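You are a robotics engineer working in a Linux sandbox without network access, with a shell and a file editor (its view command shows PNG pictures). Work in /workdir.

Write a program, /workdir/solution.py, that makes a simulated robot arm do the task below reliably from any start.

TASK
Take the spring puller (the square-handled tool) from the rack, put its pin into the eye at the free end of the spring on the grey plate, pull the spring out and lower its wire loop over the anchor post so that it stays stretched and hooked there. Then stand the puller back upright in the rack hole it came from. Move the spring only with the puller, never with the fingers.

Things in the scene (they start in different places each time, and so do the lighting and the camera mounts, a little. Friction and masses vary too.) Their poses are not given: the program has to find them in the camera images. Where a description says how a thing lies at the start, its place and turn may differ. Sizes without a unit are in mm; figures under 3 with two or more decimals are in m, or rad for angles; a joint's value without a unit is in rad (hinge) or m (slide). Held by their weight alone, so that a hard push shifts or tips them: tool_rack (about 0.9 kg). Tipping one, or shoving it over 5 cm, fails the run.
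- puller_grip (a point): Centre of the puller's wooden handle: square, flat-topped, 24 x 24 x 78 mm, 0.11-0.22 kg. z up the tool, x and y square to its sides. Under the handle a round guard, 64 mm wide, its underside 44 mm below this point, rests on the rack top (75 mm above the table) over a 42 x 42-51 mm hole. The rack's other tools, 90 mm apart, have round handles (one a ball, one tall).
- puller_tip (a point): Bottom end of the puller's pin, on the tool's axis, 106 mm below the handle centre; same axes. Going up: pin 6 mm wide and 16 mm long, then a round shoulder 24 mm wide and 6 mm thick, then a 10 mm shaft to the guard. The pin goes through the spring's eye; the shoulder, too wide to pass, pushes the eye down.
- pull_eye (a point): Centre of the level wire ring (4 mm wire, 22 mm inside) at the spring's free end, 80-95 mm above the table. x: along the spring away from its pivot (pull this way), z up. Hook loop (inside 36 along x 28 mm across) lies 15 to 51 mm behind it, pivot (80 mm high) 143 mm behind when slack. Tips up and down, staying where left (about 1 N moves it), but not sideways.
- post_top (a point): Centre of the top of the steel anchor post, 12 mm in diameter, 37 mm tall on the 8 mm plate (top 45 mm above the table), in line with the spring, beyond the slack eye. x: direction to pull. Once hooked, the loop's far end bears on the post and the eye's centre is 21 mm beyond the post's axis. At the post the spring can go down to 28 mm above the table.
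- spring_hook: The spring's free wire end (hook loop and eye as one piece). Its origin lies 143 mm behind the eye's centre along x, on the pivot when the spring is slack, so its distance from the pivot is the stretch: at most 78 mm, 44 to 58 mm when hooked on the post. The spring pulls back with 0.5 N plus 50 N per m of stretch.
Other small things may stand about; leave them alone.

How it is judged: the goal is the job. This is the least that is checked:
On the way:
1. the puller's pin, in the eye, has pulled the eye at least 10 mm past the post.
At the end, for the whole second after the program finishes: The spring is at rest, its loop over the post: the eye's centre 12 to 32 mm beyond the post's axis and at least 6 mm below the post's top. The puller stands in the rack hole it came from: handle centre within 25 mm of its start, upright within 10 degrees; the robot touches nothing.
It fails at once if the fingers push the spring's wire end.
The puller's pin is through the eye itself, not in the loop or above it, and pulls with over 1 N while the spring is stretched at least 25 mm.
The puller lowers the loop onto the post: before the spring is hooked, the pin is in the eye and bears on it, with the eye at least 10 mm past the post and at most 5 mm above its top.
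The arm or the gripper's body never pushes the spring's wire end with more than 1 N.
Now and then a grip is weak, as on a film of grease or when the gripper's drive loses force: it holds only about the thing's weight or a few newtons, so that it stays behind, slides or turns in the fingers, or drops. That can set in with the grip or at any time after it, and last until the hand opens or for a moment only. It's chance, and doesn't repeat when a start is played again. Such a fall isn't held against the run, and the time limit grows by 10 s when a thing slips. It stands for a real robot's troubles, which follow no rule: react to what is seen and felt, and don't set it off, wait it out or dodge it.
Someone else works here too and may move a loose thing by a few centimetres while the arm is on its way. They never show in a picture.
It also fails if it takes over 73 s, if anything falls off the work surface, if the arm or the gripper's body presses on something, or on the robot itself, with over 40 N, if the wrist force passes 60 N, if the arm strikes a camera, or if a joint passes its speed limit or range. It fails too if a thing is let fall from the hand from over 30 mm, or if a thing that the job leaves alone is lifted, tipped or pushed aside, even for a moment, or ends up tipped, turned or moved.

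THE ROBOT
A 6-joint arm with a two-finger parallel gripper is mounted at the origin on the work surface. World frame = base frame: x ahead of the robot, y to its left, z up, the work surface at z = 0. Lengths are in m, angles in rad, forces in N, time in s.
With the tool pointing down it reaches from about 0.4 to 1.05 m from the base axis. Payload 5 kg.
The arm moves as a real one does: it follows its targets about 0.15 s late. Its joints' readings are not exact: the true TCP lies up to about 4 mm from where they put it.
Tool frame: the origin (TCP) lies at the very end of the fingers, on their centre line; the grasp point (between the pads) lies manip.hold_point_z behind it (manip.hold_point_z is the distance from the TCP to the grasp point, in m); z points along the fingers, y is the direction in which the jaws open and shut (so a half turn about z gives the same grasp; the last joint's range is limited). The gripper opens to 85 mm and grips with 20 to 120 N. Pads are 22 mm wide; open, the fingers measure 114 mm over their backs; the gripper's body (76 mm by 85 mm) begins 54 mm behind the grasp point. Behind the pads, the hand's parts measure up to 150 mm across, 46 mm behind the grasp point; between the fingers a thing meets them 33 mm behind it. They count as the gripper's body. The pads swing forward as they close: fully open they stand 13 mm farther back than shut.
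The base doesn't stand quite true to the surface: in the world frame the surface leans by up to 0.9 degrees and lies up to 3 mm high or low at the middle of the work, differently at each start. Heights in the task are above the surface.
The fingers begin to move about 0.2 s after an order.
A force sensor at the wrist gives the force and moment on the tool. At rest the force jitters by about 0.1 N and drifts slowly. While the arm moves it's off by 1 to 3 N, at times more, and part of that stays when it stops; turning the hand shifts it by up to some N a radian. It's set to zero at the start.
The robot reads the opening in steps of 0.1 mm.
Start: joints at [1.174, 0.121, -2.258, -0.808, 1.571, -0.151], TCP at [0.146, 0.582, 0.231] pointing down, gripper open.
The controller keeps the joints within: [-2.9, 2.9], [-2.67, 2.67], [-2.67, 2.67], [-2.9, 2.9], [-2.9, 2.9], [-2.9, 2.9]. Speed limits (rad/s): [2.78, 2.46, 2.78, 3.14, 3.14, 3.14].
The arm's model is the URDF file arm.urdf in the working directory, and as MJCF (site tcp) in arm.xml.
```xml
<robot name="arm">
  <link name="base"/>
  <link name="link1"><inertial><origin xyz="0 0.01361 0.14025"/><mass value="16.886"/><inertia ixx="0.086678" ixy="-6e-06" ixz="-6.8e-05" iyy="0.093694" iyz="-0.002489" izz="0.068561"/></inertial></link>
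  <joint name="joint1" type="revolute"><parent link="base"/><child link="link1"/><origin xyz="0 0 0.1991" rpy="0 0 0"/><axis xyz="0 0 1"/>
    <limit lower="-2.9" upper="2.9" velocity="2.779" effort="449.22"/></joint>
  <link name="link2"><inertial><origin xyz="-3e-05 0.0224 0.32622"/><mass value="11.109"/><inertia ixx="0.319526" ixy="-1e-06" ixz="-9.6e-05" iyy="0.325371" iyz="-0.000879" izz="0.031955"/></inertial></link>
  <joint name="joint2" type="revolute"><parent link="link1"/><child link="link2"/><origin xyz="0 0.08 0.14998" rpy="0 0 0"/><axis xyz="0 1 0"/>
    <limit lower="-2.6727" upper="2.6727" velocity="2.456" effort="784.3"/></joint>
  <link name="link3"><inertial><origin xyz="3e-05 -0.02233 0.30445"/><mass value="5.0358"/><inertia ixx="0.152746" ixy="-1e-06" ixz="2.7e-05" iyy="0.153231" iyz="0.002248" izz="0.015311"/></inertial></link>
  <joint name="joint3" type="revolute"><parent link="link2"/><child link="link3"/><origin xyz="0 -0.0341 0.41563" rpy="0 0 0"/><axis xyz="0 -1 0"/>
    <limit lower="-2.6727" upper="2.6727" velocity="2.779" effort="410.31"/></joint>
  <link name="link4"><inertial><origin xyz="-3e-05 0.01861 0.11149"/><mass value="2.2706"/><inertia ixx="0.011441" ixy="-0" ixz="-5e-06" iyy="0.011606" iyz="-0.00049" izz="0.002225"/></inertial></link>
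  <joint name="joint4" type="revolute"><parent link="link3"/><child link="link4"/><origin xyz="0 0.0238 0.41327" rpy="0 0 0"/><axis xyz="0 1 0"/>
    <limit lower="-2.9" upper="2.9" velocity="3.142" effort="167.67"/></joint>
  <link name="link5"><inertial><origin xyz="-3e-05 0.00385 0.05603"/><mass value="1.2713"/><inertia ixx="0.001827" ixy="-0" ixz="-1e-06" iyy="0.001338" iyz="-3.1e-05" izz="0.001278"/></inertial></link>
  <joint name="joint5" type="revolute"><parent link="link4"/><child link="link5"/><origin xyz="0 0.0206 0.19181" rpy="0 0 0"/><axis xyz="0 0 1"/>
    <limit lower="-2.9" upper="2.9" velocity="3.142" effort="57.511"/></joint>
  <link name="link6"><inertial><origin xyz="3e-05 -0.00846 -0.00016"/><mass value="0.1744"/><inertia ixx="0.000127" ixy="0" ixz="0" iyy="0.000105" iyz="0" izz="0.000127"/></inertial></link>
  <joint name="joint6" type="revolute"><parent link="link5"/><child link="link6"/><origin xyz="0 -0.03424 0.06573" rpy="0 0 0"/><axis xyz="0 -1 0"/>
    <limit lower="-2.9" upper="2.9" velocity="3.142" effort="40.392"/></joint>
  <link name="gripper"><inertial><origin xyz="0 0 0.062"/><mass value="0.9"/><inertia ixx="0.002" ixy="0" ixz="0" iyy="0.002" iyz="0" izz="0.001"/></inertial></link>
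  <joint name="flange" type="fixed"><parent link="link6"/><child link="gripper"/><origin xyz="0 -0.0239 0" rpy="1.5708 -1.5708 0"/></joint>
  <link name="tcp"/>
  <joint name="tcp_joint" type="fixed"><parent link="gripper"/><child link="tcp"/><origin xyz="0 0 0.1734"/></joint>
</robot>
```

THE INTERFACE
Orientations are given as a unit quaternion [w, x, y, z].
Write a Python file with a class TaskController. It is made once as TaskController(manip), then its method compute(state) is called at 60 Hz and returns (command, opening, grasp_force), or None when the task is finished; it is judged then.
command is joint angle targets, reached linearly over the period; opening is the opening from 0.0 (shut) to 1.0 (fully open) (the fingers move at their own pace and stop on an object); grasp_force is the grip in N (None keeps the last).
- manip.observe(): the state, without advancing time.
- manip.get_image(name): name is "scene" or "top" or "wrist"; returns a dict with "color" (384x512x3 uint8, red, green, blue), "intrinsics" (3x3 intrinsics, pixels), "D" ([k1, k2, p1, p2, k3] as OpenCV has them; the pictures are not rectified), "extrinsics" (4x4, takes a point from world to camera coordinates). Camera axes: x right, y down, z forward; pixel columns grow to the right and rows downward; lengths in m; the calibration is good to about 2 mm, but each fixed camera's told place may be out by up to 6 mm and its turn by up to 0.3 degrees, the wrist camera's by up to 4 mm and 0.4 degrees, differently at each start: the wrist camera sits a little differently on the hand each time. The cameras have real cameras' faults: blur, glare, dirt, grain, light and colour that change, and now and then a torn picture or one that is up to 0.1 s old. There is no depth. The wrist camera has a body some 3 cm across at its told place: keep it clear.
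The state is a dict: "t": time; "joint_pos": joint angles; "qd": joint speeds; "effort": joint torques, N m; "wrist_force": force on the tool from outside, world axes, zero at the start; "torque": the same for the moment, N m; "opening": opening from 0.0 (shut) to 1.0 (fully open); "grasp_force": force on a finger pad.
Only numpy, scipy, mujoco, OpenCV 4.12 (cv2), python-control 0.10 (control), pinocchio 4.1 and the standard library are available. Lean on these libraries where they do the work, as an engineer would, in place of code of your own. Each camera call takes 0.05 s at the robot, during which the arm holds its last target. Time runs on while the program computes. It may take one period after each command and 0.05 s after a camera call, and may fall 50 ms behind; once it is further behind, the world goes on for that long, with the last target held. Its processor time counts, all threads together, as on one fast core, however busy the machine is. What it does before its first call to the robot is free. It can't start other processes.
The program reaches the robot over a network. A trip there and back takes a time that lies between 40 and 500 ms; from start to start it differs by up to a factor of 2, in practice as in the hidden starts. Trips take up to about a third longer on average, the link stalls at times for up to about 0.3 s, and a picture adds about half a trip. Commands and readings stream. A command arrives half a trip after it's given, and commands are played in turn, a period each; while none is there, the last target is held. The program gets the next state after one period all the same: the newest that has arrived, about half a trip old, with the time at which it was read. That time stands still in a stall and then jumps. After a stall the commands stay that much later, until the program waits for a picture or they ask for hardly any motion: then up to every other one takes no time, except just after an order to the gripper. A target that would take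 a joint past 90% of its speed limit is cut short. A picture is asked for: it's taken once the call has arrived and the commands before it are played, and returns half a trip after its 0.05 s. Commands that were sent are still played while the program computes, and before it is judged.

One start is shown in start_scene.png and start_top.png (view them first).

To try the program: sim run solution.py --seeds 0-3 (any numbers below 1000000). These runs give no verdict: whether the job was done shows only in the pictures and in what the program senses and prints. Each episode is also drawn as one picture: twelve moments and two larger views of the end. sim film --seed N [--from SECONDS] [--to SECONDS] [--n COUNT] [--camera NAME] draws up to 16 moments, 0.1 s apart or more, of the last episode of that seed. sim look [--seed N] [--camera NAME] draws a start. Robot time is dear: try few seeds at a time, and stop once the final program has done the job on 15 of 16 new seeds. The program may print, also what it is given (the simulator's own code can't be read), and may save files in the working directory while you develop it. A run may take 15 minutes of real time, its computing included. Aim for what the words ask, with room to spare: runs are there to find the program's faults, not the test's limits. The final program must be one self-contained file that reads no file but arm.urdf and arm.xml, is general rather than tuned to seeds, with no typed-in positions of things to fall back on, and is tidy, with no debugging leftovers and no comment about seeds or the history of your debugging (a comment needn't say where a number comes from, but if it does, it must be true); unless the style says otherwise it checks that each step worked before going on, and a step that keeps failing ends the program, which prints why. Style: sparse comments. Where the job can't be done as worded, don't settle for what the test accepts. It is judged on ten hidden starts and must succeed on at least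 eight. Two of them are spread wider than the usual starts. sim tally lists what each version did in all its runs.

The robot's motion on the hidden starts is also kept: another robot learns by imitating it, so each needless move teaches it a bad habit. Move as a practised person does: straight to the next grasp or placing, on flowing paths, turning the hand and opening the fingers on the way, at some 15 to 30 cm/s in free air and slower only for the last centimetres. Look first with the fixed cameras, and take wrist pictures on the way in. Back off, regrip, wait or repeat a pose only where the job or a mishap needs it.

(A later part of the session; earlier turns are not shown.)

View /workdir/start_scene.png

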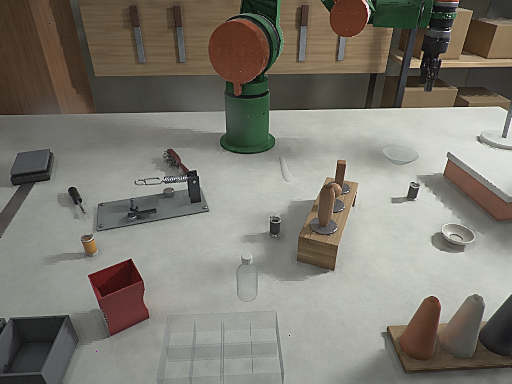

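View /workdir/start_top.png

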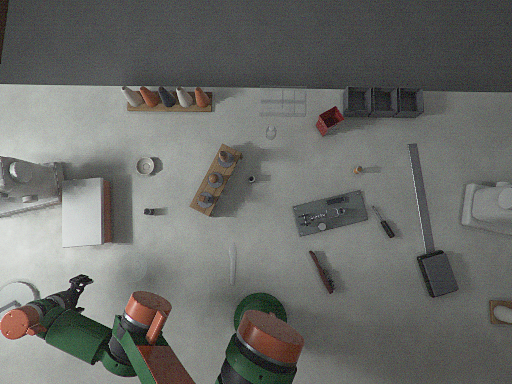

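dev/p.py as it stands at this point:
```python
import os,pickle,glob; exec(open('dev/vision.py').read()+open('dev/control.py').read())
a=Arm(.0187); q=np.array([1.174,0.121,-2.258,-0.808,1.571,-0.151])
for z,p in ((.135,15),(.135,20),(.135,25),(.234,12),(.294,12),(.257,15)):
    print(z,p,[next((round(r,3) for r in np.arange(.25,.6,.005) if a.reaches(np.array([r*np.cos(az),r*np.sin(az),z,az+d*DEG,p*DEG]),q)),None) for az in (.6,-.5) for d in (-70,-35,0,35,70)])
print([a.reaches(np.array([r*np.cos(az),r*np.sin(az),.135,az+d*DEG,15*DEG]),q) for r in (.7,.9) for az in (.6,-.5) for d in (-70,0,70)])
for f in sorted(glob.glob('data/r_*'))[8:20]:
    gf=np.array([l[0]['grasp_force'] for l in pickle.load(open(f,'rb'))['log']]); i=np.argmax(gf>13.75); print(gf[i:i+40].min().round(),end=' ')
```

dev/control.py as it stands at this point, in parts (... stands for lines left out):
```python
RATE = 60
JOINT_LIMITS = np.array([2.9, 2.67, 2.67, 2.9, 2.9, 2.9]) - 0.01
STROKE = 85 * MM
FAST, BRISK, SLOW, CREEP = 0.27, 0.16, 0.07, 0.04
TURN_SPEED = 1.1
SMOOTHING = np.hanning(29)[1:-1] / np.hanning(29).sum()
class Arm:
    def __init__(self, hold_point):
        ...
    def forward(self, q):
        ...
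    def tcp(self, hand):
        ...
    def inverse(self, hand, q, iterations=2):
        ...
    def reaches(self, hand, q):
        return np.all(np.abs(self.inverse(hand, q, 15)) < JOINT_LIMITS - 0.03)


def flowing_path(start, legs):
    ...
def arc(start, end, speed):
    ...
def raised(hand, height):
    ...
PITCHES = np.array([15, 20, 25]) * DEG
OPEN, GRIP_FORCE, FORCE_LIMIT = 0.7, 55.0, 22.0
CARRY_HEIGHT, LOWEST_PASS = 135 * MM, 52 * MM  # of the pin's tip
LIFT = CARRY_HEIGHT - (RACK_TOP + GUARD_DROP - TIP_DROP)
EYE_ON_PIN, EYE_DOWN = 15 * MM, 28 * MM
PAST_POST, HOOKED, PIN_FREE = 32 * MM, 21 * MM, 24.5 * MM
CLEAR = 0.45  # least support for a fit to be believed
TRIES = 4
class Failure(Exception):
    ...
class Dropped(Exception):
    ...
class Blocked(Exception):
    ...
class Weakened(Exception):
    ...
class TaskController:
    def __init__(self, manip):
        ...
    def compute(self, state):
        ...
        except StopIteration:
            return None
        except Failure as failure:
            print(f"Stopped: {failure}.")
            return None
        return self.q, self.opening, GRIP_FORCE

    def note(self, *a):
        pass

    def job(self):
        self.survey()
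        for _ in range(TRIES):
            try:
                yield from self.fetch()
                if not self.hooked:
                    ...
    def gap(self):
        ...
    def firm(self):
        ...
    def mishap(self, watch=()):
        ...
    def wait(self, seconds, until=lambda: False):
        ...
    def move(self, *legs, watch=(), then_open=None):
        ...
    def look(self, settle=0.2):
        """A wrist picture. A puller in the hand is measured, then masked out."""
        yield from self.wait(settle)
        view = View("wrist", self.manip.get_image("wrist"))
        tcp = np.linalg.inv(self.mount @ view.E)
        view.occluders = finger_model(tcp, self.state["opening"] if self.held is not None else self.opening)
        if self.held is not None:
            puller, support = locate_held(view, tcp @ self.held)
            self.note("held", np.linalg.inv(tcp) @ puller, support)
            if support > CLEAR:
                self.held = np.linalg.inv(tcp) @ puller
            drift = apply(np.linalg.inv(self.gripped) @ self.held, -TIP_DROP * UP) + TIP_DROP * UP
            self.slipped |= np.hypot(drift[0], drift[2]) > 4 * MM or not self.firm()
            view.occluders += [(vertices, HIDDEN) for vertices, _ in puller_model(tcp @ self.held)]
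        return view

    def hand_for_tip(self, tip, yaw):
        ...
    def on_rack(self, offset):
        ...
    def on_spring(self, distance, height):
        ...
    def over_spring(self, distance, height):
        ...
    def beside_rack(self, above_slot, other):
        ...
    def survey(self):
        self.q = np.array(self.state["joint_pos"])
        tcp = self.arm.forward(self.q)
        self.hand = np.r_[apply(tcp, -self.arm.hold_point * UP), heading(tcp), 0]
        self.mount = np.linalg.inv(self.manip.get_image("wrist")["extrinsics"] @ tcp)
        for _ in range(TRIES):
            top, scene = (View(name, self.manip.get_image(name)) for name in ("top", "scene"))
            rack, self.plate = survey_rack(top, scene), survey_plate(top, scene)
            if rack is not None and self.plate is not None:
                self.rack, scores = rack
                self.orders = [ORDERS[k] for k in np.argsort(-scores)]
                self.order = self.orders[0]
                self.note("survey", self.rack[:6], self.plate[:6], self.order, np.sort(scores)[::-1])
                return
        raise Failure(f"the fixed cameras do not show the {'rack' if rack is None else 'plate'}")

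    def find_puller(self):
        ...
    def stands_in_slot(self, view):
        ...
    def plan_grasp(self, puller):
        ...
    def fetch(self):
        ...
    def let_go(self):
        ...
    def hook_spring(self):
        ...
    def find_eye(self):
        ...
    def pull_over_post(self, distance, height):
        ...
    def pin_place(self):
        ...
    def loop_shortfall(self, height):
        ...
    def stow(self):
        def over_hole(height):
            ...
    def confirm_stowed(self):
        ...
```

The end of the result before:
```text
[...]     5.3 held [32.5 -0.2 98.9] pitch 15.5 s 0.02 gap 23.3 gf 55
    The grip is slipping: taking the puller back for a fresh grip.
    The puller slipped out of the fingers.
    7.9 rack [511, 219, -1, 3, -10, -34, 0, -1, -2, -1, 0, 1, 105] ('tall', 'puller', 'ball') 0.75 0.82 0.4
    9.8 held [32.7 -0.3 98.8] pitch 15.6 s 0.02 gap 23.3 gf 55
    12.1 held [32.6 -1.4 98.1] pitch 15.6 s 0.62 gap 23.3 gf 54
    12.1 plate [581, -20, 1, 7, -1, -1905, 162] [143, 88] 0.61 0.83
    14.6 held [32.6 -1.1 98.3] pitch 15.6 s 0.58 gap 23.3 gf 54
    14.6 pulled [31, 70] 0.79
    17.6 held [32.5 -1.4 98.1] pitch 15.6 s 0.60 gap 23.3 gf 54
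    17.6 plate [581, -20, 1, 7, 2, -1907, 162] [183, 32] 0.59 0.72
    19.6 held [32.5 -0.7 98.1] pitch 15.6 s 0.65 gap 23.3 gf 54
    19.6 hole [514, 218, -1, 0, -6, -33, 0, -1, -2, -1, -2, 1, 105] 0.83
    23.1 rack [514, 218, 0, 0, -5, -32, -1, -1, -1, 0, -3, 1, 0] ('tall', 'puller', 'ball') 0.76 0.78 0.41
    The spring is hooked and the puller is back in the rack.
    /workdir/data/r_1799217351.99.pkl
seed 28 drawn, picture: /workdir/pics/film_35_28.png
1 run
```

```bash
cd /workdir; python - <<'E'
s=open('dev/control.py').read()
s=s.replace('''        return np.all(np.abs(self.inverse(hand, q, 15)) < JOINT_LIMITS - 0.03)''','''        facing = np.r_[np.arctan2(hand[1], hand[0]), q[1:]]
        return np.all(np.abs(self.inverse(hand, facing, 15)) < JOINT_LIMITS - 0.03)''')
open('dev/control.py','w').write(s)
E
python dev/p.py | sed 's/np.float64//g'
cat > dev/build.py <<'E'
s=open('/workdir/dev/vision.py').read()+open('/workdir/dev/control.py').read()
s=s.replace("    def note(self, *a):\n        pass\n\n","")
open('/workdir/solution.py','w').write(''.join(l for l in s.splitlines(True) if 'self.note(' not in l))
E
python dev/build.py; cat solution.py; awk 'length>120{print FILENAME":"FNR": "length}' solution.py; python -m pyflakes solution.py
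```

```bash
cd /workdir; sed -n 300,520p solution.py
```

```text
0.135 15 [(0.45), (0.415), (0.405), (0.425), (0.455), (0.45), (0.415), (0.405), (0.425), (0.455)]
0.135 20 [(0.435), (0.39), (0.38), (0.4), (0.445), (0.435), (0.39), (0.38), (0.4), (0.445)]
0.135 25 [(0.42), (0.36), (0.35), (0.375), (0.435), (0.42), (0.36), (0.35), (0.375), (0.435)]
0.234 12 [(0.42), (0.38), (0.37), (0.395), (0.435), (0.42), (0.38), (0.37), (0.395), (0.435)]
0.294 12 [(0.345), (0.275), (0.27), (0.32), (0.38), (0.345), (0.275), (0.27), (0.32), (0.38)]
0.257 15 [(0.385), (0.33), (0.32), (0.35), (0.41), (0.385), (0.33), (0.32), (0.35), (0.41)]
[np.True_, np.True_, np.True_, np.True_, np.True_, np.True_, np.True_, np.True_, np.True_, np.True_, np.True_, np.True_]
53.0 54.0 53.0 44.0 53.0 53.0 53.0 53.0 53.0 54.0 54.0 54.0 """Hook a spring over its post with the puller from the rack, then put the puller back."""
import itertools

import cv2
import mujoco
import numpy as np
from scipy.ndimage import gaussian_filter1d

cv2.setNumThreads(1)

MM = 1e-3
DEG = np.pi / 180
UP = np.array([0.0, 0.0, 1.0])

# Heights are above the work surface. The puller's frame sits at its handle's centre.
RACK_LENGTH, RACK_WIDTH, RACK_TOP, SLOT_PITCH = 290 * MM, 90 * MM, 75 * MM, 90 * MM
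HANDLE_WIDTH, HANDLE_TOP, GUARD_DROP, TIP_DROP, PIN_LENGTH = 24 * MM, 39 * MM, 44 * MM, 106 * MM, 16 * MM
PLATE_LENGTH, PLATE_WIDTH, PLATE_TOP = 300 * MM, 130 * MM, 8 * MM
PIVOT = np.array([-120.0, 0.0, 80.0]) * MM  # in the plate's frame
SLACK, POST_TOP, POST_RANGE = 143 * MM, 45 * MM, (157 * MM, 181 * MM)
PIN_PLAY = 8 * MM
GRIP_HEIGHT = 16 * MM  # grasp point above the handle's centre


# ---------------------------------------------------------------- geometry

def pose(position, turn=(0.0, 0.0, 0.0)):
    """Pose from a position and (roll, pitch, yaw)."""
    c, s = np.cos(turn[2]), np.sin(turn[2])
    T = np.eye(4)
    T[:2, :2] = (c, -s), (s, c)
    if turn[0] or turn[1]:
        T[:3, :3] = T[:3, :3] @ cv2.Rodrigues(np.array([turn[0], turn[1], 0.0]))[0]
    T[:3, 3] = position
    return T


def apply(T, points):
    return points @ T[:3, :3].T + T[:3, 3]


def heading(T):
    return np.arctan2(T[1, 0], T[0, 0])


def wrap(angle, period=2 * np.pi):
    return (angle + period / 2) % period - period / 2


def box(xs, ys, zs):
    return np.array(list(itertools.product(xs, ys, zs))) * MM


def lathe(profile, at=(0, 0), sides=20):
    a = np.arange(sides) * 2 * np.pi / sides
    rings = [np.c_[at[0] + r * np.cos(a), at[1] + r * np.sin(a), np.full(sides, z)] for r, z in profile]
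    return np.vstack(rings) * MM


def square_bar(profile):
    corners = [(a * u, b * v) for a in (-1, 1) for b in (-1, 1) for u, v in ((1, 0.88), (0.88, 1))]
    return np.array([(x * half, y * half, z) for x, y in corners for half, z in profile]) * MM


# ---------------------------------------------------------------- models
# A model is a list of (vertices, material), far to near. Each entry is a convex solid,
# except WIRE, which is a polyline.

TABLE, PINE, HANDLE, FACE, STEEL, SHINY, PLATE, BLACK, WIRE, HIDDEN = range(10)
WARMTH = np.array([0, 0.65, 1, 1, 0, 0, 0, 0, 0, 0], np.float32)
TRUST = np.array([0, 1, 1, 1, 1, 3, 0.4, 0.8, 1, 0])  # shadows mislead most along the plate and the black parts
SHADE = np.array([2, np.nan, np.nan, np.nan, np.nan, np.nan, 1, 0, np.nan, np.nan])

GUARD = lathe([(31.8, -44), (31.8, -39)], sides=28)
GUARD_FACE = lathe([(31.5, -39)], sides=28)
SPHERE = [(18 * np.cos(a), 3 + 18 * np.sin(a)) for a in np.linspace(-1.4, 1.4, 8)]
TOOLS = {
    "puller": [(square_bar([(11.9, -37), (11.9, 36)]), HANDLE)],
    "ball": [(lathe([(7, -39), (7, -10)], sides=8), HANDLE), (lathe(SPHERE, sides=14), HANDLE)],
    "tall": [(lathe([(9, -39), (15, -10), (16.5, 20), (16, 42), (9, 67)], sides=12), HANDLE)],
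}
HANDLE_FACE = square_bar([(11.1, 38.1)])
RACK = [(box((-145, -133), (-45, 45), (0, 70)), PINE), (box((133, 145), (-45, 45), (0, 70)), PINE),
        (box((-145, 145), (-45, 45), (65, 75)), PINE)]
HOLES = [(xs, (-21, 21)) for xs in ((-120, -69), (-21, 21), (69, 120))]
SLAB = box((-150, 150), (-65, 65), (0, 8))
SCREWS = [lathe([(5.7, 12)], (x, y), 10) for x in (-138, 138) for y in (-53, 53)]
LEVER = box((-5, 68), (36, 54), (19, 24))
CHEEKS = [box((-133.7, -106.3), ys, (8, 94)) for ys in ((-19.5, -14.5), (14.5, 19.5))]
POST = [(lathe([(11, 8), (11, 18)], sides=12), BLACK), (lathe([(6, 18), (6, 45)], sides=12), STEEL),
        (lathe([(5.7, 45)], sides=12), SHINY)]
COIL = lathe([(10, 0), (10, 1000)], sides=8)[:, [2, 0, 1]]
RING = np.vstack([lathe([(13, 0)], sides=12), [13 * MM, 0, 0]])
LOOP = np.array([(-59, 2, 0), (-53, 16, 0), (-17, 16, 0), (-13, 12, 0), (-13, -12, 0), (-17, -16, 0),
                 (-47, -16, 0), (-53, -10, 0)]) * MM


def placed(T, solids):
    return [(apply(T, vertices), material) for vertices, material in solids]


def slot_centre(slot):
    """Where a handle's centre belongs in the rack's frame."""
    return np.array([(slot - 1) * SLOT_PITCH, 0.0, RACK_TOP + GUARD_DROP])


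def tool_in_rack(x, slot):
    return pose(slot_centre(slot) + (*x[6 + 2 * slot:8 + 2 * slot], 0), (0, 0, x[12]))


def hole_seen(slot, eye):
    """The part of an empty hole through which the table shows."""
    low, high = hole = np.array(HOLES[slot]).T
    for depth, gap in ((10, hole), (75, np.array([(-133, -999), (133, 999)]))):
        seen = gap + (eye[:2] / MM - hole.mean(0)) * depth * MM / (eye[2] - RACK_TOP)
        low, high = np.maximum(low, seen[0]), np.minimum(high, seen[1])
    return box(*zip(low, high), (75,))


def rack_model(x, order, eye):
    """x: rack pose (6), each tool's offset in its hole (3 x 2), the puller's turn."""
    T = pose(x[:3], x[3:6])
    tools = [(T @ tool_in_rack(x, slot), name) for slot, name in enumerate(order) if name]
    tools.sort(key=lambda tool: -np.hypot(*(tool[0][:2, 3] - eye[:2])))
    holes = [(hole_seen(slot, apply(np.linalg.inv(T), eye)), STEEL) for slot, name in enumerate(order) if not name]
    model = placed(T, RACK + holes) + [(apply(U, GUARD), STEEL) for U, _ in tools]
    for U, name in tools:
        model += placed(U, TOOLS[name] + [(HANDLE_FACE, FACE)] * (name == "puller"))
    return model


def puller_model(T):
    return placed(T, [(GUARD, STEEL), *TOOLS["puller"], (HANDLE_FACE, FACE)])


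def eye_in_plate(tilt, stretch):
    T = pose(PIVOT, (0, -tilt, 0))
    T[:3, 3] += T[:3, 0] * (SLACK + stretch)
    return T


def spring_shape(distance, height):
    """Tilt and stretch of the spring with its eye at this level distance from the pivot and this height."""
    return np.arctan2(height - PIVOT[2], distance), np.hypot(height - PIVOT[2], distance) - SLACK


def eye_place(x):
    return (SLACK + x[8]) * np.cos(x[7]), PIVOT[2] + (SLACK + x[8]) * np.sin(x[7])


def plate_model(x, detail=True):
    """x: plate pose (6), the post's distance from the pivot, the spring's tilt and stretch,
    and how far shadow seems to shift each of the plate's sides (4)."""
    slab = SLAB + box(x[9:11], x[11:13], (0, 0)) / MM
    model = [(slab, PLATE), (LEVER, BLACK), *((cheek, BLACK) for cheek in CHEEKS)]
    if detail:
        foot = (PIVOT[0] + x[6], 0, 0)
        eye = eye_in_plate(x[7], x[8])
        coil = COIL * (SLACK + x[8] - 72 * MM, 1, 1) - (SLACK + x[8] - 10 * MM, 0, 0)
        model[1:1] = [(screw, SHINY) for screw in SCREWS]
        model += [(vertices + foot, material) for vertices, material in POST]
        model += placed(eye, [(coil, HIDDEN), (LOOP, WIRE), (RING, WIRE)])
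    return placed(pose(x[:3], x[3:6]), model)


def finger_model(T, opening, margin=4):
    half, back = 42.5 * opening, -13 * opening ** 2
    model = []
    for side in (-1, 1):
        pad = box((-11 - margin, 11 + margin), (side * (half - margin), side * (half + 12 + margin)), (back - 40, back + margin))
        link = np.vstack([box((-20, 20), (side * (half + 3), side * (half + 30)), (back - 40, back - 50)),
                          box((-22, 22), (side * 14, side * 70), (-85,))])
        model += [(pad, HIDDEN), (link, HIDDEN)]
    return placed(T, model)


# ---------------------------------------------------------------- pictures

class View:
    """An undistorted picture as log brightness and warmth (how brown), with its camera."""
    maps = {}

    def __init__(self, name, image):
        self.K, self.E = np.array(image["intrinsics"], float), np.array(image["extrinsics"], float)
        self.eye = np.linalg.inv(self.E)[:3, 3]
        self.size = np.array(image["color"].shape[1::-1])
        if name not in self.maps:
            self.maps[name] = cv2.initUndistortRectifyMap(
                self.K, np.array(image["D"], float), None, self.K, tuple(self.size), cv2.CV_32FC1)
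        rgb = cv2.remap(image["color"].astype(np.float32), *self.maps[name], cv2.INTER_LINEAR,
                        borderMode=cv2.BORDER_REPLICATE)
        rgb = cv2.GaussianBlur(rgb, (0, 0), 0.7)
        rgb = cv2.log(rgb + 0.25 * float(np.median(rgb[::8, ::8])) + 1)
        self.channels = cv2.transform(rgb, np.array([[0.3, 0.5, 0.2], [1, -0.5, -0.5]], np.float32))
        self.channels -= np.median(self.channels[::8, ::8], axis=(0, 1))
        self.occluders = []

    def project(self, points):
        c = apply(self.E, points)
        return c[..., :2] / np.maximum(c[..., 2:], 0.01) * self.K[[0, 1], [0, 1]] + self.K[:2, 2]

    def sample(self, uv):
        return cv2.remap(self.channels, uv.astype(np.float32), None, cv2.INTER_LINEAR, borderMode=cv2.BORDER_REPLICATE)

    def plan(self, xs, ys, z):
        X, Y = np.meshgrid(xs, ys)
        return self.sample(self.project(np.stack([X, Y, np.full_like(X, z)], -1)))

    def paint(self, model):
        """Picture of which solid is in front (0: none), and each solid's material."""
        model = model + self.occluders
        front = np.zeros(self.size[::-1], np.uint8)
        for k, (vertices, material) in enumerate(model, 1):
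            if material != WIRE:
                hull = cv2.convexHull(np.round(self.project(vertices) * 16).astype(np.int32))
                cv2.fillConvexPoly(front, hull, k, shift=4)
        return front, np.array([TABLE] + [material for _, material in model])

    def match_warmth(self, model, reach):
        """Best correlation of the model's wood with the picture's, over shifts up to reach pixels."""
        front, materials = self.paint(model)
        uv = self.project(np.vstack([vertices for vertices, _ in model]))
        low = np.maximum(uv.min(0) - 4, reach).astype(int)
        high = np.minimum(uv.max(0) + 5, self.size - reach).astype(int)
        if np.any(high - low < 8):
            return 0.0
        wood = cv2.GaussianBlur(WARMTH[materials][front[low[1]:high[1], low[0]:high[0]]], (0, 0), 0.9)
        seen = self.channels[low[1] - reach:high[1] + reach, low[0] - reach:high[0] + reach, 1]
        return float(cv2.matchTemplate(np.ascontiguousarray(seen), wood, cv2.TM_CCOEFF_NORMED).max())


class Outline:
    """Points along the visible contours of a model, and the kind of edge expected at each."""

    def __init__(self, view, model, spacing=5.0):
        self.view = view
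        uv = view.project(np.vstack([vertices for vertices, _ in model]))
        starts, ends, owners, first = [], [], [], 0
        for k, (vertices, material) in enumerate(model, 1):
            if material == WIRE:
                a = np.arange(len(vertices) - 1)
                b = a + 1
            else:
                a = cv2.convexHull(uv[first:first + len(vertices)].astype(np.float32), returnPoints=False)[:, 0]
                b = np.append(a[1:], a[0])
            starts.append(first + a)
            ends.append(first + b)
            owners.append(np.full(len(a), k))
            first += len(vertices)
        a, b, owner = map(np.concatenate, (starts, ends, owners))
        length = np.linalg.norm(uv[b] - uv[a], axis=1) + 1e-9
        count = np.diff(np.round(np.cumsum(np.minimum(length / spacing, 80))), prepend=0).astype(int)
        edge = np.repeat(np.arange(len(a)), count)
        t = ((np.arange(len(edge)) - (np.cumsum(count) - count)[edge] + 0.5) / count[edge])[:, None]
        a, b, owner = a[edge], b[edge], owner[edge]
        normal = (uv[b] - uv[a])[:, ::-1] * (1, -1) / length[edge, None]
        at = uv[a] * (1 - t) + uv[b] * t

        front, materials = view.paint(model)
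        inner, outer = (front[tuple(np.clip(np.round(at + d * normal), 0, view.size - 1).astype(int).T[::-1])]
                        for d in (-1.2, 2.0))
        inside, outside = materials[owner], materials[outer]
        keep = (inner <= owner) & (outer < owner) & (inside != HIDDEN) & (outside != HIDDEN)
        keep &= np.all((at > 3) & (at < view.size - 4), axis=1)
        keep &= (inside != outside) | (inside == STEEL)
        self.a, self.b, self.t, self.normal, self.owner = a[keep], b[keep], t[keep], normal[keep], owner[keep] - 1
        self.at, self.material, outside = at[keep], inside[keep], outside[keep]
        self.warmer = WARMTH[outside] - WARMTH[self.material]
        self.lighter = np.where(self.material == SHINY, -1, np.nan_to_num(np.sign(SHADE[outside] - SHADE[self.material])))
        self.wire = self.material == WIRE
        if self.wire.any():
            depth = apply(view.E, next(vertices for vertices, material in model if material == WIRE))[:, 2].mean()
            self.wire_radius = 2 * MM * view.K[0, 0] / depth

    def shifts(self, model):
        """How far each point has moved in the picture in a changed model."""
        uv = self.view.project(np.vstack([vertices for vertices, _ in model]))
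        return uv[self.a] * (1 - self.t) + uv[self.b] * self.t - self.at

    def offsets(self, model):
        return np.sum(self.shifts(model) * self.normal, axis=1)

    def response(self, shifts):
        """Strength of the expected edge at each point, for each of its shifts (points x shifts x 2)."""
        uv, normal = (self.at[:, None] + shifts).astype(np.float32), self.normal[:, None].astype(np.float32)
        along = normal[..., ::-1] * np.float32((1, -1))

        def read(step, rows=slice(None)):
            centre = uv[rows] + float(step) * normal[rows]
            return (self.view.sample(centre + along[rows]) + self.view.sample(centre - along[rows])) / 2

        light, warmth = np.moveaxis(read(0.8) - read(-0.8), -1, 0)
        lighter, warmer = self.lighter[:, None], self.warmer[:, None]
        strength = np.where(lighter, light * lighter, np.abs(light))
        by_colour = np.maximum(warmth * np.sign(warmer), 0)
        strength = np.where(warmer, 1.5 * by_colour + np.minimum(0.5 * strength, 2 * by_colour), strength)
        if self.wire.any():
            left, *wire, right = (read(k * self.wire_radius, self.wire)[..., 0] for k in (-1.5, -0.6, 0, 0.6, 1.5))
            contrast = np.mean(np.abs(np.array(wire) - (left + right) / 2), axis=0)
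            strength[self.wire] = contrast + 0.5 * np.maximum(wire[1] - (wire[0] + wire[2]) / 2, 0) - 0.3 * np.abs(left - right)
        return np.maximum(strength, 0)

    def search(self, reach):
        """Offset of the nearest strong edge along each normal, and a confidence from 0 to 1."""
< truncated lines 312-760 >
...             print("The puller slipped out of the fingers.")
                self.held, self.opening = None, OPEN
                yield from self.move((raised(self.hand, max(0.0, 0.235 - self.hand[2])), BRISK))
        raise Failure("the puller keeps slipping")

    # ---- moving and sensing

    def gap(self):
        return self.state["opening"] * STROKE

    def firm(self):
        return self.state["grasp_force"] > GRIP_FORCE / 4

    def mishap(self, watch=()):
        if self.held is not None and self.gap() < HANDLE_WIDTH / 2:
            return Dropped
        if Blocked in watch and np.linalg.norm(self.state["wrist_force"]) > FORCE_LIMIT:
            return Blocked
        if Weakened in watch and not self.firm():
            return Weakened
        return None

    def wait(self, seconds, until=lambda: False):
        for _ in range(round(seconds * RATE)):
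            if until():
                return True
            if self.mishap():
                raise Dropped
            yield
        return False

    def move(self, *legs, watch=(), then_open=None):
        """Follow the legs; on a mishap, brake along the path and raise it.
        The fingers are slow to start, so then_open is ordered just before the end."""
        path = flowing_path(self.hand, legs)
        place, pace, mishap = 0.0, 1.0, None
        while place < len(path) - 1 and pace > 0:
            mishap = mishap or self.mishap(watch)
            if mishap is Blocked:
                break
            if mishap:
                pace = max(0.0, pace - 0.06)
            elif then_open is not None and place > len(path) - 10:
                self.opening = then_open
            place = min(place + pace, len(path) - 1)
            before, after = path[int(place)], path[int(np.ceil(place))]
            hand = before + place % 1 * (after - before)
            q = self.arm.inverse(hand, self.q)
            if np.any(np.abs(q) > JOINT_LIMITS):
                raise Failure("a pose the job needs is out of the arm's reach")
            self.hand, self.q = hand, q
            yield
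        if mishap:
            raise mishap

    def look(self, settle=0.2):
        """A wrist picture. A puller in the hand is measured, then masked out."""
        yield from self.wait(settle)
        view = View("wrist", self.manip.get_image("wrist"))
        tcp = np.linalg.inv(self.mount @ view.E)
        view.occluders = finger_model(tcp, self.state["opening"] if self.held is not None else self.opening)
        if self.held is not None:
            puller, support = locate_held(view, tcp @ self.held)
            if support > CLEAR:
                self.held = np.linalg.inv(tcp) @ puller
            drift = apply(np.linalg.inv(self.gripped) @ self.held, -TIP_DROP * UP) + TIP_DROP * UP
            self.slipped |= np.hypot(drift[0], drift[2]) > 4 * MM or not self.firm()
            view.occluders += [(vertices, HIDDEN) for vertices, _ in puller_model(tcp @ self.held)]
        return view

    def hand_for_tip(self, tip, yaw):
        """The hand pose that holds the puller upright with its tip at the given point."""
        axis = self.held[:3, 2]
        hand = np.array([0, 0, 0, yaw, np.clip(np.arctan2(-axis[0], -axis[2]), 8 * DEG, 35 * DEG)])
        hand[:3] = tip - apply(self.arm.tcp(hand) @ self.held, -TIP_DROP * UP)
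        return hand

    def on_rack(self, offset):
        return apply(pose(self.rack[:3], self.rack[3:6]), slot_centre(self.order.index("puller")) + offset)

    def on_spring(self, distance, height):
        """A point on the spring's line, and the hand's yaw that puts the jaws square to the pull."""
        point = apply(pose(self.plate[:3], self.plate[3:6]), np.array([PIVOT[0] + distance, 0, height]))
        outward = np.arctan2(self.plate[1], self.plate[0])
        return point, outward + wrap(self.plate[5] + np.pi / 2 - outward, np.pi)

    def over_spring(self, distance, height):
        return self.hand_for_tip(*self.on_spring(distance, height))

    def beside_rack(self, above_slot, other):
        """The waypoint between the slot and another pose that keeps clear of the neighbouring tools."""
        way = other - above_slot
        angle = wrap(np.arctan2(way[1], way[0]) - self.rack[5])
        angle = self.rack[5] + np.copysign(np.clip(abs(angle), 55 * DEG, 125 * DEG), angle)
        hand = above_slot + way * min(1.0, 0.06 / np.hypot(*way[:2]))
        hand[:2] = above_slot[:2] + 0.06 * np.array([np.cos(angle), np.sin(angle)])
        return hand

    # ---- the steps

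    def survey(self):
        self.q = np.array(self.state["joint_pos"])
        tcp = self.arm.forward(self.q)
        self.hand = np.r_[apply(tcp, -self.arm.hold_point * UP), heading(tcp), 0]
        self.mount = np.linalg.inv(self.manip.get_image("wrist")["extrinsics"] @ tcp)
        for _ in range(TRIES):
            top, scene = (View(name, self.manip.get_image(name)) for name in ("top", "scene"))
            rack, self.plate = survey_rack(top, scene), survey_plate(top, scene)
            if rack is not None and self.plate is not None:
                self.rack, scores = rack
                self.orders = [ORDERS[k] for k in np.argsort(-scores)]
                self.order = self.orders[0]
                return
        raise Failure(f"the fixed cameras do not show the {'rack' if rack is None else 'plate'}")

    def find_puller(self):
        """Approach the likeliest slot and confirm the square handle with the wrist camera."""
        slots = {}
        for order in self.orders:
            slots.setdefault(order.index("puller"), order)
        first, *others = slots.values()
        for self.order in (first, first, *others):
            goals = [np.r_[self.on_rack((-20 * MM, 0, height)), self.rack[5], 12 * DEG] for height in np.arange(0.115, 0.2, 0.02)]
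            goal = next((goal for goal in goals if self.arm.reaches(goal, self.q)), goals[-1])
            if np.linalg.norm(goal[:3] - self.hand[:3]) > 25 * MM:
                yield from self.move(*arc(self.hand, goal, FAST))
            if self.stands_in_slot((yield from self.look())):
                self.orders = [self.order]
                return pose(self.rack[:3], self.rack[3:6]) @ tool_in_rack(self.rack, self.order.index("puller"))
        raise Failure("the puller does not stand in the rack, and it cannot be picked up from anywhere else")

    def stands_in_slot(self, view):
        rack, support = locate_rack(view, self.rack, self.order)
        rack, guard, square = locate_standing(view, rack, self.order)
        if support > CLEAR:
            self.rack = rack
        return min(rack_support(view, rack, self.order), guard) > CLEAR and square > 0.05

    def plan_grasp(self, puller):
        """The grasp with the least pitch that reaches the rack and, held the same way, the spring."""
        places = [(apply(puller, GRIP_HEIGHT * UP), heading(puller)), (self.on_rack(GRIP_HEIGHT * UP), self.rack[5])]
        for distance, height in ((SLACK, LOWEST_PASS), (SLACK + 70 * MM, PLATE_TOP)):
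            places.append(self.on_spring(distance, height + TIP_DROP + GRIP_HEIGHT))
        for pitch in PITCHES:
            if all(self.arm.reaches(np.r_[point, yaw, pitch], self.q) for point, yaw in places):
                break
        return np.r_[(*places[0], pitch)]

    def fetch(self):
        for _ in range(TRIES):
            self.opening = OPEN
            puller = yield from self.find_puller()
            grasp = self.plan_grasp(puller)
            try:
                yield from self.move((raised(grasp, 55 * MM), BRISK), (raised(grasp, 15 * MM), BRISK), (grasp, SLOW),
                                     watch=[Blocked], then_open=0.0)
                if (yield from self.wait(2.5, self.firm)) and abs(self.gap() - HANDLE_WIDTH) < 3.5 * MM:
                    self.held = self.gripped = np.linalg.inv(self.arm.tcp(grasp)) @ puller
                    self.slipped = False
                    return
                print("The fingers did not close firmly on the handle.")
                yield from self.let_go()
            except Blocked:
                print("The hand met something on its way to the handle.")
                self.opening = OPEN
            yield from self.move((raised(grasp, 0.1), BRISK))
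        raise Failure("the puller's handle could not be gripped")

    def let_go(self):
        self.held, self.opening = None, OPEN
        if not (yield from self.wait(3.0, lambda: self.gap() > HANDLE_WIDTH + 3 * MM and self.state["grasp_force"] < 1)):
            raise Failure("the fingers do not open")

    def hook_spring(self):
        """Carry the puller to the spring and hook it. Gives up early if the grip needs renewing."""
        above = raised(self.hand, LIFT)
        goal = self.over_spring(SLACK - 10 * MM, CARRY_HEIGHT)
        beside = self.beside_rack(above, goal)
        try:
            yield from self.move((raised(self.hand, 10 * MM), SLOW), (above, 0.2), (beside, FAST), *arc(beside, goal, FAST),
                                 watch=[Weakened])
        except Weakened:
            return
        for attempt in range(TRIES):
            distance, height = yield from self.find_eye()
            self.hooked = abs(distance - self.plate[6] - HOOKED) < 6 * MM and height < POST_TOP - 9 * MM
            if self.hooked or self.slipped:
                return
            if attempt < TRIES - 1:
                yield from self.pull_over_post(distance, height)
        raise Failure("the loop does not stay on the post")

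    def find_eye(self):
        for attempt in range(TRIES):
            view = yield from self.look(0.0 if attempt else 0.2)
            plate, support = locate_plate(view, self.plate)
            slack = [(SLACK * np.cos(tilt), PIVOT[2] + SLACK * np.sin(tilt)) for tilt in np.array([3, -5, -13]) * DEG]
            plate, wire = locate_hook(view, plate, slack + [(plate[6] + HOOKED, z) for z in (EYE_DOWN, POST_TOP)])
            if min(support, wire) > CLEAR:
                self.plate = plate
                return eye_place(plate)
        raise Failure("the spring is not to be seen on the plate")

    def pull_over_post(self, distance, height):
        """Put the pin in the eye, pull, lower the loop if it is over the post, and lift the pin out."""
        post = self.plate[6]
        depth = height - EYE_ON_PIN - 3 * MM
        if distance < post:
            depth = max(depth, LOWEST_PASS)
            if height < depth + 5 * MM:
                raise Failure("the eye lies too low to be pulled over the post")
        out, level = post + PAST_POST + PIN_PLAY, min(depth, LOWEST_PASS)
        at = self.over_spring
        try:
            yield from self.move((at(distance, height + 12 * MM), BRISK), (at(distance, depth), SLOW), (at(out, level), SLOW),
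                                 watch=[Blocked, Weakened])
            shortfall = yield from self.loop_shortfall(level + EYE_ON_PIN)
            if shortfall is not None:
                out = self.pin_place()[0] + shortfall
                free, down = post + PIN_FREE, EYE_DOWN - EYE_ON_PIN
                aligned = [(at(out, level), CREEP)] if abs(shortfall) > 5 * MM else []
                yield from self.move(*aligned, (at(out, down + 12 * MM), SLOW), (at(out, down), CREEP), (at(free, down), CREEP),
                                     (at(free, down + 25 * MM), SLOW), (at(SLACK, CARRY_HEIGHT), BRISK), watch=[Blocked])
                return
            print("The loop did not come over the post.")
        except Blocked:
            print("The puller met something at the spring.")
        except Weakened:
            self.slipped = True
        # Let the spring go slack before the pin leaves the eye.
        reached, tip = self.pin_place()
        tip = max(tip, LOWEST_PASS)
        yield from self.move((at(reached, tip), SLOW), (at(distance, max(tip, depth)), SLOW),
                             (at(distance, max(tip, height + 10 * MM)), SLOW), (at(SLACK - 10 * MM, CARRY_HEIGHT), BRISK))

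    def pin_place(self):
        """The tip's distance from the pivot, and its height."""
        to_plate = np.linalg.inv(pose(self.plate[:3], self.plate[3:6]))
        tip = apply(to_plate @ self.arm.tcp(self.hand) @ self.held, -TIP_DROP * UP)
        return tip[0] - PIVOT[0], tip[2]

    def loop_shortfall(self, height):
        """How much farther the eye must go to centre the loop over the post; None if it is not on the pin."""
        for attempt in range(2):
            view = yield from self.look(0.0 if attempt else 0.1)
            plate, wire = locate_hook(view, self.plate, [(self.pin_place()[0] - PIN_PLAY, height)])
            if wire > CLEAR:
                return plate[6] + PAST_POST - eye_place(plate)[0]
        return None

    def stow(self):
        def over_hole(height):
            return self.hand_for_tip(self.on_rack((0, 0, height - TIP_DROP)), self.rack[5])

        others = tuple(None if name == "puller" else name for name in self.order)
        if np.hypot(*(self.hand - over_hole(0))[:2]) > 0.06:
            beside = self.beside_rack(over_hole(LIFT), self.hand)
            yield from self.move(*arc(self.hand, beside, FAST), (over_hole(LIFT), FAST))
        elif self.hand[2] > over_hole(RACK_TOP)[2]:
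            yield from self.move((over_hole(LIFT), BRISK))
        for attempt in range(TRIES):
            view = yield from self.look(0.0 if attempt else 0.2)
            height = self.hand[2] - over_hole(0)[2]
            if height > RACK_TOP:  # otherwise the pin never left the hole
                rack, support = locate_rack(view, self.rack, others)
                if support < CLEAR:
                    continue
                self.rack = rack
            legs = [(over_hole(h), speed) for h, speed in ((LIFT - 35 * MM, BRISK), (18 * MM, 0.12), (5 * MM, CREEP)) if h < height]
            try:
                yield from self.move(*legs, (over_hole(2 * MM), 0.015), watch=[Blocked])
                break
            except Blocked:
                if self.hand[2] < over_hole(12 * MM)[2]:
                    break
                print("The puller met something on its way into the hole.")
                yield from self.move((over_hole(LIFT), BRISK))
        else:
            raise Failure("the puller could not be brought into its hole")
        yield from self.let_go()
        yield from self.move((raised(self.hand, 90 * MM), BRISK))

    def confirm_stowed(self):
        for _ in range(TRIES):
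            if self.stands_in_slot((yield from self.look(0.1))):
                return
        raise Failure("the puller does not stand upright in its hole")
solution.py:170: 129
solution.py:269: 122
solution.py:300: 128
solution.py:318: 122
solution.py:354: 147
solution.py:562: 125
solution.py:875: 130
solution.py:923: 121
solution.py:932: 124
solution.py:967: 126
solution.py:974: 128
solution.py:975: 121
solution.py:986: 122
solution.py:1021: 132
```

```text
            strength[self.wire] = contrast + 0.5 * np.maximum(wire[1] - (wire[0] + wire[2]) / 2, 0) - 0.3 * np.abs(left - right)
        return np.maximum(strength, 0)

    def search(self, reach):
        """Offset of the nearest strong edge along each normal, and a confidence from 0 to 1."""
        steps = np.arange(-reach - 0.5, reach + 0.6, 0.5)
        s = self.response(steps[:, None] * self.normal[:, None])
        left, mid, right = s[:, :-2], s[:, 1:-1], s[:, 2:]
        peaks = mid * (mid >= left) * (mid > right)
        pick = np.arange(len(s)), np.argmax(peaks * np.exp(-0.5 * (steps[1:-1] / reach) ** 2), axis=1)
        fraction = 0.25 * (right - left)[pick] / np.maximum((2 * mid - left - right)[pick], 1e-6)
        return steps[1:-1][pick[1]] + np.clip(fraction, -0.25, 0.25), saturate(peaks[pick])

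    def support(self, select=slice(None)):
        """Share of the points that lie on a clear edge."""
        if len(self.at[select]) < 4:
            return 0.0
        offset, confidence = self.search(2.5)
        return np.average((confidence * np.exp(-0.5 * (offset / 1.2) ** 2))[select], weights=TRUST[self.material[select]])


def saturate(strength, half=0.04):
    return strength ** 2 / (strength ** 2 + half ** 2)


def fit(view, build, prior, sigma, reaches, start=None):
    """Fit the parameters of build() to the picture's edges; sigma is the prior's spread, 0 for fixed."""
    prior, sigma = np.array(prior, float), np.array(sigma, float)
    x = prior.copy() if start is None else np.array(start, float)
    free = np.flatnonzero(sigma)
    for reach in reaches:
        outline = Outline(view, build(x))
        if len(outline.at) < 10:
            break
        offset, confidence = outline.search(reach)
        nudges = np.diag(sigma * 0.01)[free]
        J = np.column_stack([outline.offsets(build(x + nudge)) / 0.01 for nudge in nudges])
        pull, step = (prior - x)[free] / sigma[free], np.zeros(len(free))
        for scale in np.geomspace(reach, max(0.5, reach / 6), 6):
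            weight = 0.25 * TRUST[outline.material] * confidence / (1 + ((offset - J @ step) / scale) ** 2) ** 2
            step = np.linalg.solve(J.T @ (J * weight[:, None]) + np.eye(len(free)), J.T @ (weight * offset) + pull)
        x[free] += step * sigma[free]
    return x


def scan(view, build, x, index, values, select):
    """Set one parameter to the value at which the selected contour points lie best on edges."""
    def score(value):
        trial = x.copy()
        trial[index] = value
        outline = Outline(view, build(trial), spacing=3.0)
        chosen = select(outline)
        if chosen.sum() < 4:
            return 0.0
        return saturate(outline.response(np.array([[-0.7], [0], [0.7]]) * outline.normal[:, None]).max(1), 0.08)[chosen].sum() / (chosen.sum() + 5)

    x = x.copy()
    x[index] = max(values, key=score)
    return x


def sweep(view, build, x, grids, spacing=4.0):
    """Try all combinations of the offsets in grids, by parameter index, and keep the best.
    Neighbouring contour points are pooled into patches that shift as one."""
    x = np.array(x, float)
    outline = Outline(view, build(x), spacing)
    if len(outline.at) < 10:
        return x
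    J = np.stack([outline.shifts(build(x + 1e-3 * np.eye(len(x))[i])) / 1e-3 for i in grids], axis=1)
    patch = np.unique(np.c_[outline.owner, outline.at // 64], axis=0, return_inverse=True)[1].ravel()
    members = np.arange(patch.max() + 1)[:, None] == patch
    trials = np.stack(np.meshgrid(*grids.values()), -1).reshape(-1, len(grids)).astype(np.float32)
    shifts = trials @ np.tensordot(members / members.sum(1, keepdims=True), J, 1).astype(np.float32)
    reach = np.abs(shifts).max() + 1
    steps = np.linspace(-reach, reach, min(int(2 * reach) + 1, 33))
    strength = saturate(outline.response(np.stack(np.meshgrid(steps, steps), -1).reshape(-1, 2)), 0.08)
    maps = ((members * TRUST[outline.material]) @ strength).astype(np.float32).reshape(-1, len(steps), len(steps))
    cells = ((shifts + reach) / np.float32(steps[1] - steps[0])).astype(np.float32)
    score = sum(cv2.remap(scores, at[None], None, cv2.INTER_LINEAR)[0] for scores, at in zip(maps, cells))
    x[list(grids)] += trials[np.argmax(score)]
    return x


def span(reach, step):
    return np.arange(-reach, reach + step / 2, step)


# ---------------------------------------------------------------- finding things

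CELL = 7 * MM
SEARCH_X, SEARCH_Y = np.arange(0.05, 1.15, CELL), np.arange(-0.8, 0.8, CELL)
ORDERS = list(itertools.permutations(TOOLS))
LEAN = 0.6 * DEG


def plan_templates(length, width, discs):
    """Plan views of a rectangle with round gaps in a plain border, for each heading."""
    X, Y = np.meshgrid(span(0.182, CELL), span(0.182, CELL))
    templates = {}
    for yaw in np.arange(0, 180, 6) * DEG:
        x, y = X * np.cos(yaw) + Y * np.sin(yaw), Y * np.cos(yaw) - X * np.sin(yaw)
        depth = np.minimum(length / 2 - np.abs(x), width / 2 - np.abs(y))
        inside = depth > 0
        for centre in discs:
            inside &= np.hypot(x - centre, y) > 30 * MM
        rim, border = inside & (depth < 25 * MM), (depth <= 0) & (depth > -18 * MM)
        templates[yaw] = (rim / rim.sum() - border / border.sum()).astype(np.float32)
    return templates


RACK_PLANS = plan_templates(RACK_LENGTH, RACK_WIDTH, (-SLOT_PITCH, 0, SLOT_PITCH))
PLATE_PLANS = plan_templates(PLATE_LENGTH, PLATE_WIDTH, ())


def candidates(plan, templates, count):
    """The best few (x, y, heading) within the arm's reach."""
    scores = np.array([cv2.filter2D(plan, -1, template) for template in templates.values()])
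    X, Y = np.meshgrid(SEARCH_X, SEARCH_Y)
    best = scores.max(0) * (np.abs(np.hypot(X, Y) - 0.66) < 0.32)
    for _ in range(count):
        cell = np.unravel_index(best.argmax(), best.shape)
        yield X[cell], Y[cell], list(templates)[scores[:, cell[0], cell[1]].argmax()]
        best[np.hypot(X - X[cell], Y - Y[cell]) < 0.1] = 0


def rack_sigma(place, height=0.0, tools=0.0):
    lean = LEAN * (height > 0)
    return [place, place, height, lean, lean, 5 * DEG] + [tools] * 6 + [0]


def rack_support(view, x, order):
    """The rack's sides fix it across, its guards and hole along: the worse of the two fits."""
    outline = Outline(view, rack_model(x, order, view.eye), 4)
    return min(outline.support(outline.material == material) for material in (PINE, STEEL))


def align_rack(view, x, order, reach, turn, tools=0.0):
    def build(x):
        return [solid for solid in rack_model(x, order, view.eye) if solid[1] in (PINE, STEEL)]

    x = sweep(view, build, x, {0: span(reach, 2 * MM), 1: span(reach, 2 * MM), 5: span(turn, 1.5 * DEG)}, 6)
    x = fit(view, build, x, rack_sigma(0.01, 2 * tools, tools), (5, 3))
    return x, rack_support(view, x, order)


def survey_rack(top, scene):
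    """The rack's parameters and a score for each order of its tools, or None."""
    def likeness(x):
        return sum(view.match_warmth(rack_model(x, ORDERS[0], view.eye), 7) for view in (top, scene))

    plan = np.clip(top.plan(SEARCH_X, SEARCH_Y, RACK_TOP)[..., 1], -0.05, 0.2)
    guesses = [np.r_[x, y, 0, 0, 0, np.arctan2(y, x) + wrap(yaw - np.arctan2(y, x), np.pi), np.zeros(7)]
               for x, y, yaw in candidates(plan, RACK_PLANS, 6)]
    rack = align_rack(top, max(guesses, key=likeness), ORDERS[0], 16 * MM, 6 * DEG)[0]
    if likeness(rack) < 1.3:
        return None
    scores = np.zeros(len(ORDERS))
    for view, x in ((top, rack), (scene, align_rack(scene, rack, ORDERS[0], 18 * MM, 0)[0])):
        scores += [view.match_warmth(rack_model(x, order, view.eye), 1) for order in ORDERS]
    return rack, scores


def plate_sigma(place, height=0.0):
    lean = LEAN * (height > 0)
    return np.array([place, place, height, lean, lean, 3 * DEG, 0, 0, 0] + [2 * MM * (height > 0)] * 4)


def bare_plate(x):
    return plate_model(x, detail=False)


def survey_plate(top, scene):
    """The plate's parameters, or None."""
    def align(view, x):
        grids = {0: span(16 * MM, 4 * MM), 1: span(16 * MM, 4 * MM), 5: span(3 * DEG, 3 * DEG)}
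        x = fit(view, bare_plate, sweep(view, bare_plate, x, grids, 6), plate_sigma(0.01), (2.5,))
        return Outline(view, bare_plate(x), 3).support(), x

    def both_views(guess):
        seen, x = align(top, guess)
        return (seen + align(scene, x)[0]) / 2, x

    plan = -np.clip(top.plan(SEARCH_X, SEARCH_Y, PLATE_TOP)[..., 0], -0.6, 1.0)
    guesses = [np.r_[x, y, 0, 0, 0, yaw, np.mean(POST_RANGE), 3 * DEG, np.zeros(5)]
               for x, y, yaw in candidates(plan, PLATE_PLANS, 8)]
    guesses.sort(key=lambda guess: -align(top, guess)[0])
    flip = np.pi * np.eye(13)[5]
    score, plate = max((both_views(guess - k * flip) for guess in guesses[:2] for k in (0, 1)), key=lambda r: r[0])
    return plate if score > 0.55 else None


def locate_rack(view, rack, order):
    """Refine the rack, which may have been moved, in a wrist picture: parameters and how well they fit."""
    def build(x):
        return rack_model(x, order, view.eye)

    def tried(x, along, across, turn):
        start = x + np.r_[apply(pose(0, (0, 0, x[5])), np.array([along, across, 0])), 0, 0, turn, np.zeros(7)]
        start[6:] = rack[6:]
        return align_rack(view, start, order, 16 * MM, 4.5 * DEG, 2 * MM)

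    def sides(found):
        outline = Outline(view, build(found[0]))
        return outline.support(outline.material == PINE)

    x, support = tried(rack, 0, 0, 0)
    if support < 0.6:
        starts = itertools.product((0,), span(45 * MM, 30 * MM), span(9 * DEG, 9 * DEG))
        x = max([(x, support)] + [tried(rack, *start) for start in starts], key=sides)[0]
        centre = np.dot(rack[:2] - x[:2], (np.cos(x[5]), np.sin(x[5])))
        x = max((tried(x, centre + along, 0, 0) for along in span(48 * MM, 24 * MM)), key=lambda found: found[1])[0]
    x = fit(view, build, np.r_[x[:2], 0, 0, 0, x[5], rack[6:]], rack_sigma(0.01, 5 * MM, 3 * MM), (4, 3, 2), x)
    return x, rack_support(view, x, order)


def face_turn(view, puller):
    """How far the edges and grain of the handle's top face are turned from the given pose."""
    X, Y = np.meshgrid(span(14 * MM, 0.5 * MM), span(14 * MM, 0.5 * MM))
    face = view.sample(view.project(apply(puller, np.stack([X, Y, np.full_like(X, HANDLE_TOP)], -1))))
    gradient = (cv2.Scharr(face, -1, 1, 0) + 1j * cv2.Scharr(face, -1, 0, 1))[1:-1, 1:-1]
    weights = saturate(np.abs(gradient), np.percentile(np.abs(gradient), 75) + 1e-6)
```

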